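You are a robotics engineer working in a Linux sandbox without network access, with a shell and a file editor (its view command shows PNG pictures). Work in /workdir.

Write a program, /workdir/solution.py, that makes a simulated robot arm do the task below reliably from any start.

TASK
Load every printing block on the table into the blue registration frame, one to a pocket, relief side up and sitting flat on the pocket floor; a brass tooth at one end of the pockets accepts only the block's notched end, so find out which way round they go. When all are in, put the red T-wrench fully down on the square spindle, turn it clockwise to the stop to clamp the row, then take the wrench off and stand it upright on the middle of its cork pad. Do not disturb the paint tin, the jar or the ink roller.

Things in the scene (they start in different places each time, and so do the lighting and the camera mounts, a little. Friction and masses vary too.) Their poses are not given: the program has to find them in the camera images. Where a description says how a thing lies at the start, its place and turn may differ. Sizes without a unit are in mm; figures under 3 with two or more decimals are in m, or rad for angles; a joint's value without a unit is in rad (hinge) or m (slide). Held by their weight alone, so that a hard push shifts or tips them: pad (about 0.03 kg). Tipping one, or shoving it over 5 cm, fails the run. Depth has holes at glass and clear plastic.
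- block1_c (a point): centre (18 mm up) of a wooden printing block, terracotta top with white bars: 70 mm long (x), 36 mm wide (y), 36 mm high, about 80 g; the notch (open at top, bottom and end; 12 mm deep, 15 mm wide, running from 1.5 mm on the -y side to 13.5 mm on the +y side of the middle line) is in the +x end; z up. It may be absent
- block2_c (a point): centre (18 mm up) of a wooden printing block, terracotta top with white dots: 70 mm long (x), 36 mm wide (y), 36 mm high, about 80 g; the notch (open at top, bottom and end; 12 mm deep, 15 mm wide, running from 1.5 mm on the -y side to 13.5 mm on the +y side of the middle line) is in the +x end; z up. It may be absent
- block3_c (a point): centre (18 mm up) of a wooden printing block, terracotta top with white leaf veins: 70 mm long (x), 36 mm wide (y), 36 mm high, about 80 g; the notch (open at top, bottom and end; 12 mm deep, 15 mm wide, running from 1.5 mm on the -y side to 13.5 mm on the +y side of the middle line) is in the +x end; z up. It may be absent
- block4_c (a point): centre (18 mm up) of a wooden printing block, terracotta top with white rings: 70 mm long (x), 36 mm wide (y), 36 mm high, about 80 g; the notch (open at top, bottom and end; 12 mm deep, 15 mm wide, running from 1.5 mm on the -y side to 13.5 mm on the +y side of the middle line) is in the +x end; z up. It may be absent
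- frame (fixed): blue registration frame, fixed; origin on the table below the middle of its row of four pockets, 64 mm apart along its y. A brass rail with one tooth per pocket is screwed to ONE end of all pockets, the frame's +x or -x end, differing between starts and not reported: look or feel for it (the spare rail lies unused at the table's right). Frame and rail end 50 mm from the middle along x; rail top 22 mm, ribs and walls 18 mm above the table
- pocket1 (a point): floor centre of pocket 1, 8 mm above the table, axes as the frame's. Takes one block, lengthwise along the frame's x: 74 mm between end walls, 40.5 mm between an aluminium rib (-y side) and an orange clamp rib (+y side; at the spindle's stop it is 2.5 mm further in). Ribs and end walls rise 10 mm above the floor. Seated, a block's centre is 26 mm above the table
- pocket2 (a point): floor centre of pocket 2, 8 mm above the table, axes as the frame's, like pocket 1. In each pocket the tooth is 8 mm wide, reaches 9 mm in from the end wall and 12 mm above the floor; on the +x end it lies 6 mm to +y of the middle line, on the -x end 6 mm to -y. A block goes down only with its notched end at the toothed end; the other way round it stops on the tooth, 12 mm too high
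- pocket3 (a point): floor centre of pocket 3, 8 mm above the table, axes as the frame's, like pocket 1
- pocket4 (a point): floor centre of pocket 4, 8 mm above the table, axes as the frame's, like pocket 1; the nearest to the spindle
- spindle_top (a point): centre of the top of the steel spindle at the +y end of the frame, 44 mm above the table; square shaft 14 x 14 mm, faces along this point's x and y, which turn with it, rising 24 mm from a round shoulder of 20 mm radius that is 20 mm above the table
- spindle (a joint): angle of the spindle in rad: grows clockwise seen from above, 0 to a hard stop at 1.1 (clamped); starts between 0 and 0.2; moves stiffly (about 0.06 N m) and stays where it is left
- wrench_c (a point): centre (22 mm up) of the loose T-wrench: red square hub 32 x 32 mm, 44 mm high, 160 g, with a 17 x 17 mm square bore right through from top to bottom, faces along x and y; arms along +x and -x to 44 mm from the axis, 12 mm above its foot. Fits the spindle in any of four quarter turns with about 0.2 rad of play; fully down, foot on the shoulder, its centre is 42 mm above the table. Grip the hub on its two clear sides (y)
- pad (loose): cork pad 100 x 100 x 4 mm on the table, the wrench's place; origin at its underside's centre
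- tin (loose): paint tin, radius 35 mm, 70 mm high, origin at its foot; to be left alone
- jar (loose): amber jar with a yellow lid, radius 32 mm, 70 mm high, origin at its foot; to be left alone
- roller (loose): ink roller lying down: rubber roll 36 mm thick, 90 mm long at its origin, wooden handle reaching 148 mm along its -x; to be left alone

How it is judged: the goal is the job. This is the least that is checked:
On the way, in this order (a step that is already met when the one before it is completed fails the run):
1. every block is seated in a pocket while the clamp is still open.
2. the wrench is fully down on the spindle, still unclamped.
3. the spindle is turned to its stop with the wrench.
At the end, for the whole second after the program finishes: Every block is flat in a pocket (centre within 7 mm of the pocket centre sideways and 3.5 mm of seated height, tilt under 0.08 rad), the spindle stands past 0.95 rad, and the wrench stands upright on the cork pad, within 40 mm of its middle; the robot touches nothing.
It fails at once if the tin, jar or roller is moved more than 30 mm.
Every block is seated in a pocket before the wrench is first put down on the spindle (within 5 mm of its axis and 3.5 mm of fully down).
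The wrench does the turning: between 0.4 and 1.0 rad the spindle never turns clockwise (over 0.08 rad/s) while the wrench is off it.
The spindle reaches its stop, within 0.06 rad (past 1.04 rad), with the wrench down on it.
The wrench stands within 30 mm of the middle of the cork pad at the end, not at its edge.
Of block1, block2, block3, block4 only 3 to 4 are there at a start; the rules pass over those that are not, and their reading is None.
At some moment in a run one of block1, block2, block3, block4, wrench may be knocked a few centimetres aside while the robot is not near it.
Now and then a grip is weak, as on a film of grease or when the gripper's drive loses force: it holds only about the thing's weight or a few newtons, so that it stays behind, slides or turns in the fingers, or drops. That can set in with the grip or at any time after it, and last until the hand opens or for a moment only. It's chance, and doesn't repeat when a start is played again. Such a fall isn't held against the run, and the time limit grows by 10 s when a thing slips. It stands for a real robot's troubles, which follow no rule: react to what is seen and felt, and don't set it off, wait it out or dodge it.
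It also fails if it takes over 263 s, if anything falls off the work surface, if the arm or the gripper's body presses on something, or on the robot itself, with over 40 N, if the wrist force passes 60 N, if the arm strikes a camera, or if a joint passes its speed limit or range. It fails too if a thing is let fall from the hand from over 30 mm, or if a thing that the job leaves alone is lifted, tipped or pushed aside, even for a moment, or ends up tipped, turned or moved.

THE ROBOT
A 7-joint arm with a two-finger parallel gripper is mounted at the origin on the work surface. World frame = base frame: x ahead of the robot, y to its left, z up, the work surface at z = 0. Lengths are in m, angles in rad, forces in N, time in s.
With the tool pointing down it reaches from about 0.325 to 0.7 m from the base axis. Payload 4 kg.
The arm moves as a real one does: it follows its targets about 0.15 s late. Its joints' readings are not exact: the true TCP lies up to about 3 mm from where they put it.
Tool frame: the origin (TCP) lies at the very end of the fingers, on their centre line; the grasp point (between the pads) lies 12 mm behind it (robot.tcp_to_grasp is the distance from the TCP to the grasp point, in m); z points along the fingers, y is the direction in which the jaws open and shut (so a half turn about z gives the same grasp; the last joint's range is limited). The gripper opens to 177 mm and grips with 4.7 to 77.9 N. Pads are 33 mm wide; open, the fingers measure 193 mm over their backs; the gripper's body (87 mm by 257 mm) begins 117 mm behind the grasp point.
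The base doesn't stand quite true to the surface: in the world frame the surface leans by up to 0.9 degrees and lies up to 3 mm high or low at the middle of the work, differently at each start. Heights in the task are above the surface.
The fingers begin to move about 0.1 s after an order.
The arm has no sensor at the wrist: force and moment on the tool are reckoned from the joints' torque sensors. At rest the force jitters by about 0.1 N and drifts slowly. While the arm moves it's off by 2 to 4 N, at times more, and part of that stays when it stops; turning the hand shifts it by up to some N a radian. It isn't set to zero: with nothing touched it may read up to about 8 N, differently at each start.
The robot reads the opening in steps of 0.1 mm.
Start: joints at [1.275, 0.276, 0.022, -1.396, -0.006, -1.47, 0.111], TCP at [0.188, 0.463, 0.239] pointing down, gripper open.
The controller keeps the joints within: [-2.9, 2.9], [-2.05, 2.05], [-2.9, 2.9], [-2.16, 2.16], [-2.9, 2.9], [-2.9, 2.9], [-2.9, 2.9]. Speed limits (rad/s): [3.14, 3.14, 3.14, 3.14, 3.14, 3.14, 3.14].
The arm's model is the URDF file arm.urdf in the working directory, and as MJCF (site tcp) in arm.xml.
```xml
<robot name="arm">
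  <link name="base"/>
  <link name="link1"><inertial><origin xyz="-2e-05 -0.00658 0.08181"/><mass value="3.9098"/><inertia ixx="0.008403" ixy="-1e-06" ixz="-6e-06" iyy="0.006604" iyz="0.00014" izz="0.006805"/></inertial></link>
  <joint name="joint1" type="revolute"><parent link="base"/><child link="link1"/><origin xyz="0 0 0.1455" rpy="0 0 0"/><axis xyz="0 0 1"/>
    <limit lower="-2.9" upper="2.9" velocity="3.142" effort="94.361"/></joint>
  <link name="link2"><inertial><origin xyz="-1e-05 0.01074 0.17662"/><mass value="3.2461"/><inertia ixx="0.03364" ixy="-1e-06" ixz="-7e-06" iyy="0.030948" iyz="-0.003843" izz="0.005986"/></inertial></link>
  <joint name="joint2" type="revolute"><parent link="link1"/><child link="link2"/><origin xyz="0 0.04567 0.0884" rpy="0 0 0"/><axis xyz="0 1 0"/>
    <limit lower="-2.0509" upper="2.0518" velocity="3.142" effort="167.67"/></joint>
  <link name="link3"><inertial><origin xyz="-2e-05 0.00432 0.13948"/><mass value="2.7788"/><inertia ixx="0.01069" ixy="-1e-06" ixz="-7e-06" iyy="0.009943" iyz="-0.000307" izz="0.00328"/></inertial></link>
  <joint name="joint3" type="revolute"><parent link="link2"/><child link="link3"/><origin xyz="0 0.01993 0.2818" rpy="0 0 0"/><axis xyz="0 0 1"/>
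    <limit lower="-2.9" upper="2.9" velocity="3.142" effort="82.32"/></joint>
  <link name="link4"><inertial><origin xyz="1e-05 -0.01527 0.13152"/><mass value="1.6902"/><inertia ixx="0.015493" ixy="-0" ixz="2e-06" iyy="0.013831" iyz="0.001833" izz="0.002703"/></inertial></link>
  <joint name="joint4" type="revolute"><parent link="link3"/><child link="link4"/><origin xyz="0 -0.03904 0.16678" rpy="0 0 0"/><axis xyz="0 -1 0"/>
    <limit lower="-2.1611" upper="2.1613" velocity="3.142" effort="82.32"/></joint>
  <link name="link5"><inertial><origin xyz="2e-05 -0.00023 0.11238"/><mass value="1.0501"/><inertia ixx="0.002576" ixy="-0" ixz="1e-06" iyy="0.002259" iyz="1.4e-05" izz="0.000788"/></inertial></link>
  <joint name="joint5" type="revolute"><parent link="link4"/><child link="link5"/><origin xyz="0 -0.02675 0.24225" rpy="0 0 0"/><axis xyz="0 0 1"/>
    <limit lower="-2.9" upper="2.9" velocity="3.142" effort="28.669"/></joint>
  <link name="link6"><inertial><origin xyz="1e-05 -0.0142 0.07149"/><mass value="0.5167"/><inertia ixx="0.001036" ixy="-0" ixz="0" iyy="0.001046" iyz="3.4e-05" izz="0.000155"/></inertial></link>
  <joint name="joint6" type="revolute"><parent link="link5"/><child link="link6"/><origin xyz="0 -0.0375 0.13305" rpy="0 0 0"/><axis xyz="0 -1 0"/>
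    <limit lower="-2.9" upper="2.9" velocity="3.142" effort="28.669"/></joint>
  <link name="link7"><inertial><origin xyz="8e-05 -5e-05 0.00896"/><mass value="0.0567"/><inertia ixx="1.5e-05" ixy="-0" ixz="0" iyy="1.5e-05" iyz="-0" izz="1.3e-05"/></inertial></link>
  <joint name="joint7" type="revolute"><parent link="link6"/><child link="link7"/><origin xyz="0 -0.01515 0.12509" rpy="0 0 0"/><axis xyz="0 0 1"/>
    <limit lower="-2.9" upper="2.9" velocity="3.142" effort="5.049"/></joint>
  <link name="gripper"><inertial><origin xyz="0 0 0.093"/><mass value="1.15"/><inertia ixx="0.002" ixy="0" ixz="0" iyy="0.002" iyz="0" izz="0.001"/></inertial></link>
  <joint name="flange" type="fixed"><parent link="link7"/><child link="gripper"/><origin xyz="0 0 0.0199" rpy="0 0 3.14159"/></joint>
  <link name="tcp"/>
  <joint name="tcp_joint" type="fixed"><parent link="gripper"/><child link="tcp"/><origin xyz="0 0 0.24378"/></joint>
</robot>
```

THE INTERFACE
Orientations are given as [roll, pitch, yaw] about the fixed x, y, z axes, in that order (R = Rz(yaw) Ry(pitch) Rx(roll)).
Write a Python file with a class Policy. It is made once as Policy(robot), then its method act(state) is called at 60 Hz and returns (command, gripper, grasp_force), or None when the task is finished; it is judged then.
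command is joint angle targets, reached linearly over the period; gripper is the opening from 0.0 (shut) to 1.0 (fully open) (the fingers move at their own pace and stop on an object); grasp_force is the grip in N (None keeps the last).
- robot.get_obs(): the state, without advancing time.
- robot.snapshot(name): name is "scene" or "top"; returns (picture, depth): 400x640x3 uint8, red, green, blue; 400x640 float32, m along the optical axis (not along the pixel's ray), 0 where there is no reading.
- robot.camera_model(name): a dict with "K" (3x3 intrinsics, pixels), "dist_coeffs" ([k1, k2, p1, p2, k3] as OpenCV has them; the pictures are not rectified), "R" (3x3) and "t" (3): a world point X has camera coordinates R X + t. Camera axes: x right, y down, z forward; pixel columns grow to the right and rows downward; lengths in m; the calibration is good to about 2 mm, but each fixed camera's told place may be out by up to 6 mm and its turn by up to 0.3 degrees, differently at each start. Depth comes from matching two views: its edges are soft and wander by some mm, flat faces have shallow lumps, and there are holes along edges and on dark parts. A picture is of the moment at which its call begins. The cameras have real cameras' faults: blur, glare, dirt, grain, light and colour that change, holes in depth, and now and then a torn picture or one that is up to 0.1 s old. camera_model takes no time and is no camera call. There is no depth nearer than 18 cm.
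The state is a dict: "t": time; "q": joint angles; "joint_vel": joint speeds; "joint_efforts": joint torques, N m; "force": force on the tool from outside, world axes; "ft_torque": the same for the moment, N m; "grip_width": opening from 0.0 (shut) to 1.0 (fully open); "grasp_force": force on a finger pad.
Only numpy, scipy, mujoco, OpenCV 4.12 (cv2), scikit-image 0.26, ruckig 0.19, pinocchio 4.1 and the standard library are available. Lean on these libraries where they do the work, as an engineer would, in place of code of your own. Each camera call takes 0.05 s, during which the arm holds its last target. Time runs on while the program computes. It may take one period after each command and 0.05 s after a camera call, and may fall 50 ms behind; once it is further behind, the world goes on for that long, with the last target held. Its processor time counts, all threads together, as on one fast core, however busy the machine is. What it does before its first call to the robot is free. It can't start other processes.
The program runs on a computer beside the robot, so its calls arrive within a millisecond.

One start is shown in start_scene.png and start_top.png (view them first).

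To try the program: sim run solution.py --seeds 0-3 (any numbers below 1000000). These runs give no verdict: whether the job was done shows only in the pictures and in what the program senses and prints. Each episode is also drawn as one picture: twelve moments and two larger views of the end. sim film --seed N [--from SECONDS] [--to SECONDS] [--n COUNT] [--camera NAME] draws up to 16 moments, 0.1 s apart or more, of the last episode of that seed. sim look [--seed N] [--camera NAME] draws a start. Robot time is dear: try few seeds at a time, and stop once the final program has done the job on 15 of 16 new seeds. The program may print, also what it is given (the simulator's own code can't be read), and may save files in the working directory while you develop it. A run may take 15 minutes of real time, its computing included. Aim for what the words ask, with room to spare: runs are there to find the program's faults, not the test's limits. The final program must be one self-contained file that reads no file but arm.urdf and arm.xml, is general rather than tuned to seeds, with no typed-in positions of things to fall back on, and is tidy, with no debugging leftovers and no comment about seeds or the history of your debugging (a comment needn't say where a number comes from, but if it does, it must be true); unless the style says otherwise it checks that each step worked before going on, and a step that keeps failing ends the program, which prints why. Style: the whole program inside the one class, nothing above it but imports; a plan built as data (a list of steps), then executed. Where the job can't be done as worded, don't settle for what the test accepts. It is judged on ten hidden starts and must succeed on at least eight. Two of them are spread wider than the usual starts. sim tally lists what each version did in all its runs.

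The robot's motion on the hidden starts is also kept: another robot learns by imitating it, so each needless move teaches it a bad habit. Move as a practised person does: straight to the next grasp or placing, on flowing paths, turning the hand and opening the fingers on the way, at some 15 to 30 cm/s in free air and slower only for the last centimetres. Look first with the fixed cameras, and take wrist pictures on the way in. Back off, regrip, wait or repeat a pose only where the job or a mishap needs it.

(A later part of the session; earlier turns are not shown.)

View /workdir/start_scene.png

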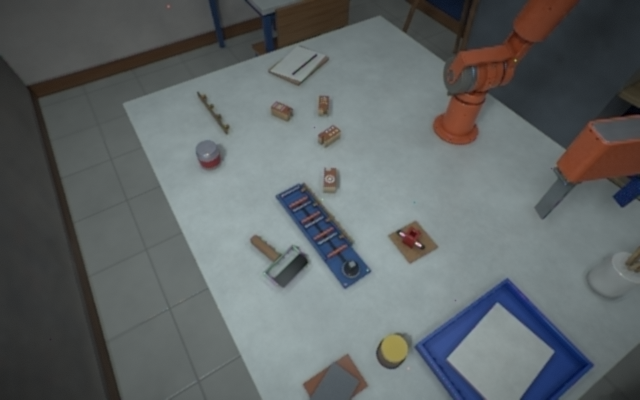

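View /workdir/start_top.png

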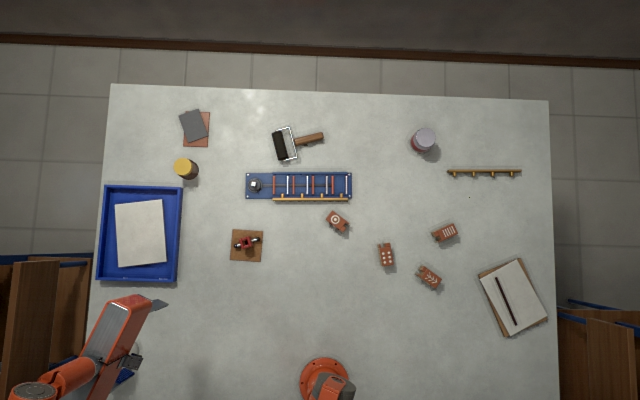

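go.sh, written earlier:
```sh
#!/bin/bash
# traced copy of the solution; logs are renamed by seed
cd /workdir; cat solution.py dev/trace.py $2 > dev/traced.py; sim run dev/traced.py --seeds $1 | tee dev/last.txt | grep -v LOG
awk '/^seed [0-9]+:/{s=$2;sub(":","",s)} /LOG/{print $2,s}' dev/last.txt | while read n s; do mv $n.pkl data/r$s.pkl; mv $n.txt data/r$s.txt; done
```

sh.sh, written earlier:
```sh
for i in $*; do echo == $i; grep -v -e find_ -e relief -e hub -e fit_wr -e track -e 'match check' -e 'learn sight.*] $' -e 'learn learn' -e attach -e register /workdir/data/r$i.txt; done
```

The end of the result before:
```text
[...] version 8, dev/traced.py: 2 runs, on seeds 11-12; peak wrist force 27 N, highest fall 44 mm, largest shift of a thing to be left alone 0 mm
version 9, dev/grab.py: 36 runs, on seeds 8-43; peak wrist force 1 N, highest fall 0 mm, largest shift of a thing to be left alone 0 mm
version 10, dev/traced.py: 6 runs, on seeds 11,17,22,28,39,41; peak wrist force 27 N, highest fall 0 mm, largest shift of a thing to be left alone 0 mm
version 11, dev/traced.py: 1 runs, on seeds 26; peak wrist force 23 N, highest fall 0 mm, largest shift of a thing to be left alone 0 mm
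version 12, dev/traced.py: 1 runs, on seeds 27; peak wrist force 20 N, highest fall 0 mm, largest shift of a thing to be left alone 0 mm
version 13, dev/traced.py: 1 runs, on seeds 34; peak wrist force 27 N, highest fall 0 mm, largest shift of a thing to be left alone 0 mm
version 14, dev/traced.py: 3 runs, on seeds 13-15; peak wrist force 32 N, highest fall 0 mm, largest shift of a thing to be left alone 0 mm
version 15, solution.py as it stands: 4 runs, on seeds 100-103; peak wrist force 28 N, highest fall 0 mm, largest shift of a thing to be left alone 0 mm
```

```bash
cd /workdir; sim film --seed 101 --from 5.5 --to 12 --n 16 --camera scene; sim film --seed 102 --from 6 --to 13.5 --n 16 --camera scene; dev/go.sh 101-102; sh dev/sh.sh 101 102 | cut -c1-200
```

```text
picture: /workdir/pics/part_1_101.png
picture: /workdir/pics/part_2_102.png
seed 101: ran (35.35 s, 1.4 s of it while the program computed)
  peaks (forces smoothed over 0.04 s; joint_speed as a share of its limit): {'wrist_N': 27.58, 'joint_speed': 0.67}
  printed:
    Done: the blocks are clamped and the wrench is on its pad.
seed 102: ran (45.78 s, 1.5 s of it while the program computed)
  peaks (forces smoothed over 0.04 s; joint_speed as a share of its limit): {'wrist_N': 25.93, 'joint_speed': 0.73}
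  printed:
    Done: the blocks are clamped and the wrench is on its pad.
seed 101 drawn, picture: /workdir/pics/film_80_101.png
seed 102 drawn, picture: /workdir/pics/film_80_102.png
2 run
== 101
0.00   match survey_table top [-1.92 -0.56 -9.21] 0.024
1.32 pick block [ 0.44 -0.17  0.02  1.18  0.  ] 0.036 0.011 0.22
3.91   match still_there scene [  0.72   1.18 -44.23] 0.127
4.26   match sight_hand top [  1.49   2.58 -16.82] 0.013
4.26   match sight_hand top [ 0.63 -0.49  5.75] 0.019
5.28   match sight_hand top [ 0.13  0.13 -4.74] 0.015
7.49   match sight_hand top [-0.56 -1.49  0.21] 0.062
8.64 touch True dz 0.5 [ 0.19  0.17 -0.01  0.85 -0.24]
8.66   match sight_hand top [-0.04 -0.55  0.23] 0.083
8.79 pick block [ 0.54 -0.12  0.02  0.59  0.  ] 0.036 0.011 0.22
10.31   match still_there scene [-0.39  1.97 29.07] 0.064
11.16   match sight_hand top [ 0.41  0.03 -0.25] 0.021
11.16 seated 2 [-0.37 -0.    0.  ] 0.007
11.16 learn check_row [-0.64  0.24] 
13.11   match sight_hand top [ 0.15  0.21 -1.19] 0.06
14.24 touch True dz 0.0 [ 0.15  0.17 -0.09  0.79 -0.14]
14.26   match sight_hand top [ 0.12  0.1  -0.81] 0.075
14.39 pick block [ 0.47 -0.42  0.02  1.03  0.  ] 0.07 0.011 -1.35
16.76   match still_there scene [  1.38   1.86 -61.68] 0.139
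17.59   match sight_hand top [ 0.35 -0.84  5.75] 0.052
17.59 seated 1 [-0.63 -0.39  0.  ] 0.004
17.59 learn check_row [-0.65 -0.69] 
20.39   match sight_hand top [ 0.05  0.21 -1.61] 0.045
21.51 touch True dz -0.2 [ 0.01  0.25 -0.06  0.96 -0.62]
21.52   match sight_hand top [-0.02  0.28 -0.14] 0.045
21.66 pick wrench [ 0.43  0.19  0.02 -1.77  0.  ] 0.032 0.011 0.17
23.14   match still_there scene [  3.21   2.11 -46.16] 0.033
24.07   match sight_hand top [ 0.59 -0.47  0.56] 0.067
24.07 seated 0 [0.55 1.5  0.  ] 0.013
24.07 learn check_row [0.12 1.18] 
24.07 seated 2 [-0.51  0.01  0.  ] -0.0
24.07 seated 1 [-0.93 -0.45  0.  ] 0.001
26.18   match sight_hand top [ 0.14  0.04 -2.54] 0.047
27.73 touch True dz 0.1 [-0.09  0.35  0.    0.49 -0.4 ]
27.73 turn from -0.052 [ 0.05 -0.16  0.26 -0.74  2.37 -0.69  8.94  0.29 -1.17  0.28  6.2  14.82 -1.96 -4.09]
30.51 turned to 1.501 Mz 1.03 w 31.8
32.58 touch True dz 7.7 [ 0.29  0.06 -0.09 -0.01 -1.47]
32.59   match sight_hand top [ 0.07 -0.16 -1.86] 0.037
33.66   match still_there scene [ 1.52  3.68 -2.21] 0.058
== 102
0.00   match survey_table top [ -1.9   -0.34 -18.82] 0.019
1.10 pick block [ 0.52 -0.17  0.02  1.57  0.  ] 0.036 0.011 -0.27
3.83   match still_there scene [ 3.68  2.55 -5.09] 0.079
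4.18   match sight_hand top [  1.59   2.39 -13.97] 0.095
4.18   match sight_hand top [-0.33 -0.27  2.38] 0.048
5.20   match sight_hand top [-0.05  0.31 -4.91] 0.045
7.30   match sight_hand top [ 0.31 -0.99 -4.54] 0.093
8.22 touch True dz 8.1 [ 0.16 -0.04 -0.19  0.96 -0.55]
9.57 touch True dz 10.4 [ 1.65  0.33 -0.19 -3.05 -4.83]
11.50 touch True dz -1.0 [ 0.02  0.05 -0.06 -0.47 -0.12]
11.52   match sight_hand top [-0.06 -0.11 -1.83] 0.112
11.52 update True [('block', [0.51, -0.29, 0.0, 3.265], None, False), ('block', [0.375, -0.338, 0.0, 4.273], None, False), ('block', [0.653, -0.34, 0.0, 3.835], None, False), ('block', [0.659, 0.109, 
11.82 pick block [ 0.51 -0.29  0.02  0.12  0.  ] 0.036 0.011 -0.27
13.87   match still_there scene [ 1.01  2.85 -8.51] 0.019
14.70   match sight_hand top [-0.63  0.09 -0.84] 0.126
14.70 seated 3 [-1.08  0.78  0.  ] -0.014
14.70 learn check_row [-3.71  1.36] 
17.17   match sight_hand top [-0.06 -0.16 -0.78] 0.107
18.22 touch True dz 2.8 [-0.13 -0.06 -0.14  0.75  0.04]
18.23   match sight_hand top [-0.19 -0.08  2.26] 0.123
18.37 pick block [ 0.65 -0.34  0.02  0.69  0.  ] 0.036 0.011 -0.27
20.28   match still_there scene [ 0.77  2.04 66.1 ] 0.083
21.13   match sight_hand top [ 1.   -0.27 -5.1 ] 0.223
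21.13 seated 2 [0.32 0.15 0.  ] -0.005
23.47   match sight_hand top [-0.14 -0.05  1.68] 0.195
24.58 touch True dz -0.8 [ 0.   -0.07 -0.09 -0.    0.12]
24.60   match sight_hand top [-0.28 -0.11  1.68] 0.241
24.73 pick block [ 0.37 -0.34  0.02 -0.44  0.  ] 0.07 0.011 -1.84
26.72   match still_there scene [ 1.47  0.26 -3.06] 0.073
27.57   match sight_hand top [-1.07  0.2   1.34] 0.038
27.57 seated 1 [0.44 0.17 0.  ] 0.007
27.57 learn check_row [0.36 0.28] 
29.98   match sight_hand top [ 0.67  0.15 -1.09] 0.03
31.25 touch True dz -2.7 [ 0.06 -0.17  0.01  0.21 -0.56]
31.27   match sight_hand top [ 0.63  0.19 -1.84] 0.035
31.40 pick wrench [0.45 0.23 0.02 0.85 0.  ] 0.032 0.011 1.25
33.53   match still_there scene [ 0.61 -0.6  63.12] 0.025
34.48   match sight_hand top [ 0.38  0.43 -0.32] 0.038
34.48 seated 2 [0.28 0.24 0.  ] -0.004
34.48 seated 0 [ 0.77 -0.59  0.  ] -0.013
34.48 seated 1 [0.39 0.14 0.  ] 0.007
34.48 seated 3 [-1.31  0.37  0.  ] -0.013
36.27   match sight_hand top [0.43 0.5  1.61] 0.058
37.78 touch True dz -0.2 [ 0.05  0.11 -0.1   0.14 -0.43]
37.78 turn from -0.051 [-0.4   0.14 -0.02 -1.68  2.22 -2.61 10.76  5.51  2.97  1.32 -9.3   1.79  1.33 -0.23]
40.57 turned to 1.503 Mz 0.83 w 31.8
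42.87 touch True dz 7.8 [ 0.42 -0.28 -0.11 -1.82 -0.46]
42.88   match sight_hand top [ 0.13 -0.49 -1.93] 0.079
43.95   match still_there scene [  0.35   0.   -33.53] 0.021
```

View /workdir/pics/part_1_101.png

```bash
cd /workdir; cat dev/trace.py dev/t8.py; cat data/r102.txt | cut -c1-220 | head -70
```

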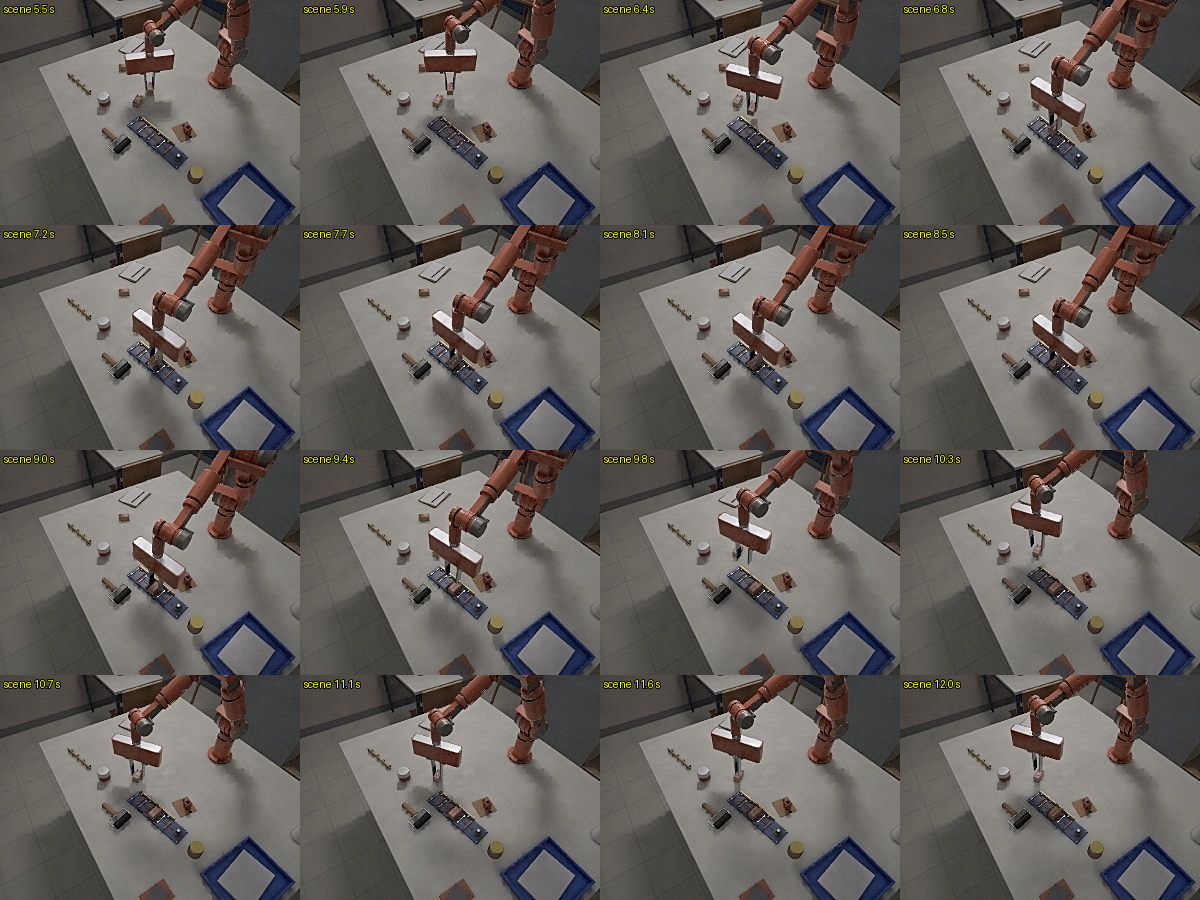

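```text

import pickle as _pk, sys as _sys
np.set_printoptions(precision=2,suppress=True,linewidth=200)
Base=Policy
class Tap:
    def __init__(s,r): s.r=r;s.calls=[];s.pics=[];s.cams={}
    def camera_model(s,n): s.cams[n]=s.r.camera_model(n);return s.cams[n]
    def get_obs(s): o=s.r.get_obs();s.calls.append(('obs',s.i,o));return o
    def snapshot(s,n): o=s.r.snapshot(n);s.calls.append((n,s.i,len(s.pics)));s.pics.append(o);return o
class Policy(Base):
    SAVE=True;LIMIT=90
    def __init__(s,r): s.log=[];s.lines=[];super().__init__(Tap(r))
    def say(s,*a): s.lines.append('%.2f '%s.state['t']+' '.join(str(x) for x in a))
    def act(s,st):
        s.robot.i=len(s.log)
        try: o=super().act(st)
        except Exception:
            import traceback;print(traceback.format_exc());o=None
        s.log.append((st,o,s.target()))
        if (o is None or st['t']>s.LIMIT) and s.SAVE:
            n='/workdir/data/raw/run_%.6f'%s.robot.cams['top']['t'][0]
            for k,(a,b) in enumerate(s.robot.pics): cv2.imwrite(n+'_%d.png'%k,a);cv2.imwrite(n+'_%dd.png'%k,np.uint16(np.clip(b,0,6)*1e4))
            _pk.dump(dict(name=n,log=s.log,calls=s.robot.calls,cams=s.robot.cams),open(n+'.pkl','wb'));open(n+'.txt','w').write('\n'.join(s.lines)+'\n');print('LOG',n);return None
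        return o
    def match(s,v,*a,**k):
        x,m=super().match(v,*a,**k);f=_sys._getframe(1)
        while f.f_code.co_name in('locate','measure','<genexpr>','<lambda>'):f=f.f_back
        s.who=f.f_code.co_name;s.say('  match',s.who,v.camera.name,(x-np.array(a[1]))*1e3,round(m,3));s.hook();return x,m
    def hook(s):pass
    def learn(s,r,u,n):
        ok=super().learn(r,u,n);s.say('learn',_sys._getframe(1).f_code.co_name,np.array(u)*1e3,'' if ok else 'REJECT');return ok
    def touch_down(s,z,*a):
        r=yield from super().touch_down(z,*a);s.say('touch',r,'dz %.1f'%((s.hand_pose()[2]-z)*1e3),(s.hand_pose()-s.goal)*1e3);return r
    def pick(s,g):
        s.say('pick',g.thing.kind,g.pose,g.width,round(g.gap,4),round(g.end_yaw,2));return (yield from super().pick(g))
    def pocket_at(s,p):
        k=super().pocket_at(p)
        if k is not None:s.say('seated',k,(p-s.pocket_pose(k))[:3]@s.turn(s.frame[3])*1e3,round(s.wrap(p[3]-s.pocket_pose(k)[3]),3))
        return k
    def turn_spindle(s):
        s.say('turn from',round(s.spindle[3]-s.frame[3],3),s.errors[:14]*1e3);i=len(s.log)
        try: yield from super().turn_spindle()
        finally:
            Y=[(lambda R:np.arctan2(R[1,0],R[0,0]))(s.hand(l[0]['q'])[1]) for l in s.log[i:]];M=[l[0]['ft_torque'][2] for l in s.log[i:]]
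            s.say('turned to',round((s.frame[3]-np.unwrap(Y).min())%(np.pi/2),3),'Mz',round(max(M)-np.median(M),2),'w',round(177*max(l[0]['grip_width'] for l in s.log[i:]),1))
    def relief(s,view,pose):
        r=super().relief(view,pose);s.say('  relief',pose,round(r,2));return r
    def fit_wrench(s,view,*a):
        r=super().fit_wrench(view,*a);s.say('  hub',r[1].kind,r[1].pose,str(round(r[0],2)));return r
    def update_things(s,*a,**k):
        r=super().update_things(*a,**k);s.say('update',r,[(t.kind,t.pose[:4].round(3).tolist(),t.pocket,t.lost) for t in s.things]);return r
    def hub_is_down(s,v):
        r=super().hub_is_down(v);s.say('turn: down?',r);return r
from rp import *
H=[]
class Q(Policy):
    def act(s,st):
        o=super().act(st);H.append(np.r_[st['t'],s.hand_pose(),s.target()]);return o
P=replay(int(sys.argv[1]),Q);H=np.array(H);L=P.robot.r.d['log'][:len(H)];t=H[:,0];k=(t>float(sys.argv[2]))&(t<float(sys.argv[3]))
g=lambda n:np.array([l[0][n] for l in L])[k]
dl=np.array([np.interp(t-.155,t,a) for a in H[:,6:9].T]).T
x=np.array([fk(q)[0] for q in g('q')]);v=np.gradient(x,t[k],axis=0)
plot(t[k],[('z',H[k,3]),('speed',np.c_[np.linalg.norm(v,axis=1),abs(g('joint_vel')[:,6])/10]),('err',np.clip((H[:,1:4]-dl)[k]*1e3,-3,3)),('F',g('force')),('M',g('ft_torque')),('w',np.c_[np.minimum(g('grip_width')*177,100),g('grasp_force')])],'pics/y.png')
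0.00   match survey_table top [ -1.9   -0.34 -18.82] 0.019
0.00   match register scene [-7.01 -1.  ] 0.032
0.00   match register scene [-0.44  0.13 -5.08] 0.053
0.00   match find_spindle_yaw top [-0.63 -1.06 97.2 ] 0.264
0.00   match find_spindle_yaw scene [ 1.23 -1.5  64.85] 0.187
0.00   match find_pad top [ -0.36   1.76 -20.83] 0.038
0.00   match find_things top [ -1.8   -3.85 -19.18] 0.168
0.00   match find_things top [-2.15 -2.91 -6.51] 0.022
0.00   relief [ 0.51 -0.29  0.    3.27  0.  ] 0.56
0.00   match find_things top [ -1.54   0.78 100.19] 0.181
0.00   match find_things top [-2.76  0.51 85.95] 0.025
0.00   relief [ 0.38 -0.34  0.    4.27  0.  ] 0.67
0.00   match find_things top [ 2.59 -2.58 34.8 ] 0.083
0.00   match find_things top [ 1.5  -1.99 43.96] 0.019
0.00   relief [ 0.62 -0.37  0.    3.84  0.  ] 0.45
0.00   match find_things top [  0.43  -3.08 128.62] 0.202
0.00   match find_things top [ -1.42  -2.57 135.74] 0.009
0.00   relief [ 0.52 -0.17  0.    4.71  0.  ] 0.45
0.00   match fit_wrench top [ 1.69 -0.96 -5.25] 0.036
0.00   hub wrench [0.45 0.23 0.   3.99 0.  ] 0.04
1.10 pick block [ 0.52 -0.17  0.02  1.57  0.  ] 0.036 0.011 -0.27
3.83   match still_there scene [ 3.68  2.55 -5.09] 0.079
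4.18   match sight_hand top [  1.59   2.39 -13.97] 0.095
4.18   match sight_hand top [-0.33 -0.27  2.38] 0.048
4.18 learn sight_hand [  1.26   2.12 -11.58] 
5.20   match sight_hand top [-0.05  0.31 -4.91] 0.045
5.20 learn sight_hand [-0.05  0.31 -4.91] 
5.20 learn attach [ -0.13 -18.22] 
7.30   match sight_hand top [ 0.31 -0.99 -4.54] 0.093
7.30 learn sight_hand [ 0.31 -0.99 -4.54] 
8.22 touch True dz 8.1 [ 0.16 -0.04 -0.19  0.96 -0.55]
9.57 touch True dz 10.4 [ 1.65  0.33 -0.19 -3.05 -4.83]
11.50 touch True dz -1.0 [ 0.02  0.05 -0.06 -0.47 -0.12]
11.50 learn learn_height [0.98] 
11.52   match sight_hand top [-0.06 -0.11 -1.83] 0.112
11.52 learn sight_hand [-0.06 -0.11 -1.83] 
11.52   match track_things top [-0.3   0.06 -1.8 ] 0.027
11.52   match track_things top [-0.14  0.11  4.96] 0.023
11.52   match track_things top [ 6.62  8.14 29.76] 0.41
11.52   match find_things top [  0.97  -0.79 -90.35] 0.127
11.52   match find_things top [  0.01  -0.67 -86.22] 0.018
11.52   relief [ 0.65 -0.34  0.    3.84  0.  ] 0.56
11.52   match find_things top [  0.51   0.11 102.39] 0.181
11.52   match find_things top [-0.91 -1.05 91.33] 0.023
11.52   relief [ 0.37 -0.34  0.    4.27  0.  ] 0.73
11.52   match find_things top [  -0.06   -1.6  -146.12] 0.168
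11.52   match find_things top [  -0.44   -0.82 -136.26] 0.028
11.52   relief [ 0.51 -0.29  0.    3.27  0.  ] 0.63
11.52 update True [('block', [0.51, -0.29, 0.0, 3.265], None, False), ('block', [0.375, -0.338, 0.0, 4.273], None, False), ('block', [0.653, -0.34, 0.0, 3.835], None, False), ('block', [0.659, 0.109, 0.008, -3.411], 3, F
11.82 pick block [ 0.51 -0.29  0.02  0.12  0.  ] 0.036 0.011 -0.27
13.87   match still_there scene [ 1.01  2.85 -8.51] 0.019
14.70   match sight_hand top [-0.63  0.09 -0.84] 0.126
14.70 learn sight_hand [-0.63  0.09 -0.84] 
14.70 learn attach [ -0.27 -18.42] 
14.70   match check_row top [ -3.64   1.21 -13.62] 0.043
14.70 seated 3 [-1.08  0.78  0.  ] -0.014
14.70 learn check_row [-3.71  1.36] 
17.17   match sight_hand top [-0.06 -0.16 -0.78] 0.107
17.17 learn sight_hand [-0.06 -0.16 -0.78] 
18.22 touch True dz 2.8 [-0.13 -0.06 -0.14  0.75  0.04]
18.23   match sight_hand top [-0.19 -0.08  2.26] 0.123
18.23 learn sight_hand [-0.19 -0.08  2.26] 
18.23   match track_things top [ 0.03 -0.24 -0.53] 0.025
18.23   match track_things top [ 0.03 -0.08  0.2 ] 0.017
18.23   match track_things top [ 0.01 -0.07  0.46] 0.034
18.37 pick block [ 0.65 -0.34  0.02  0.69  0.  ] 0.036 0.011 -0.27
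20.28   match still_there scene [ 0.77  2.04 66.1 ] 0.083
21.13   match sight_hand top [ 1.   -0.27 -5.1 ] 0.223
21.13 learn sight_hand [ 1.   -0.27 -5.1 ] 
21.13 learn attach [ -0.98 -18.84]
```

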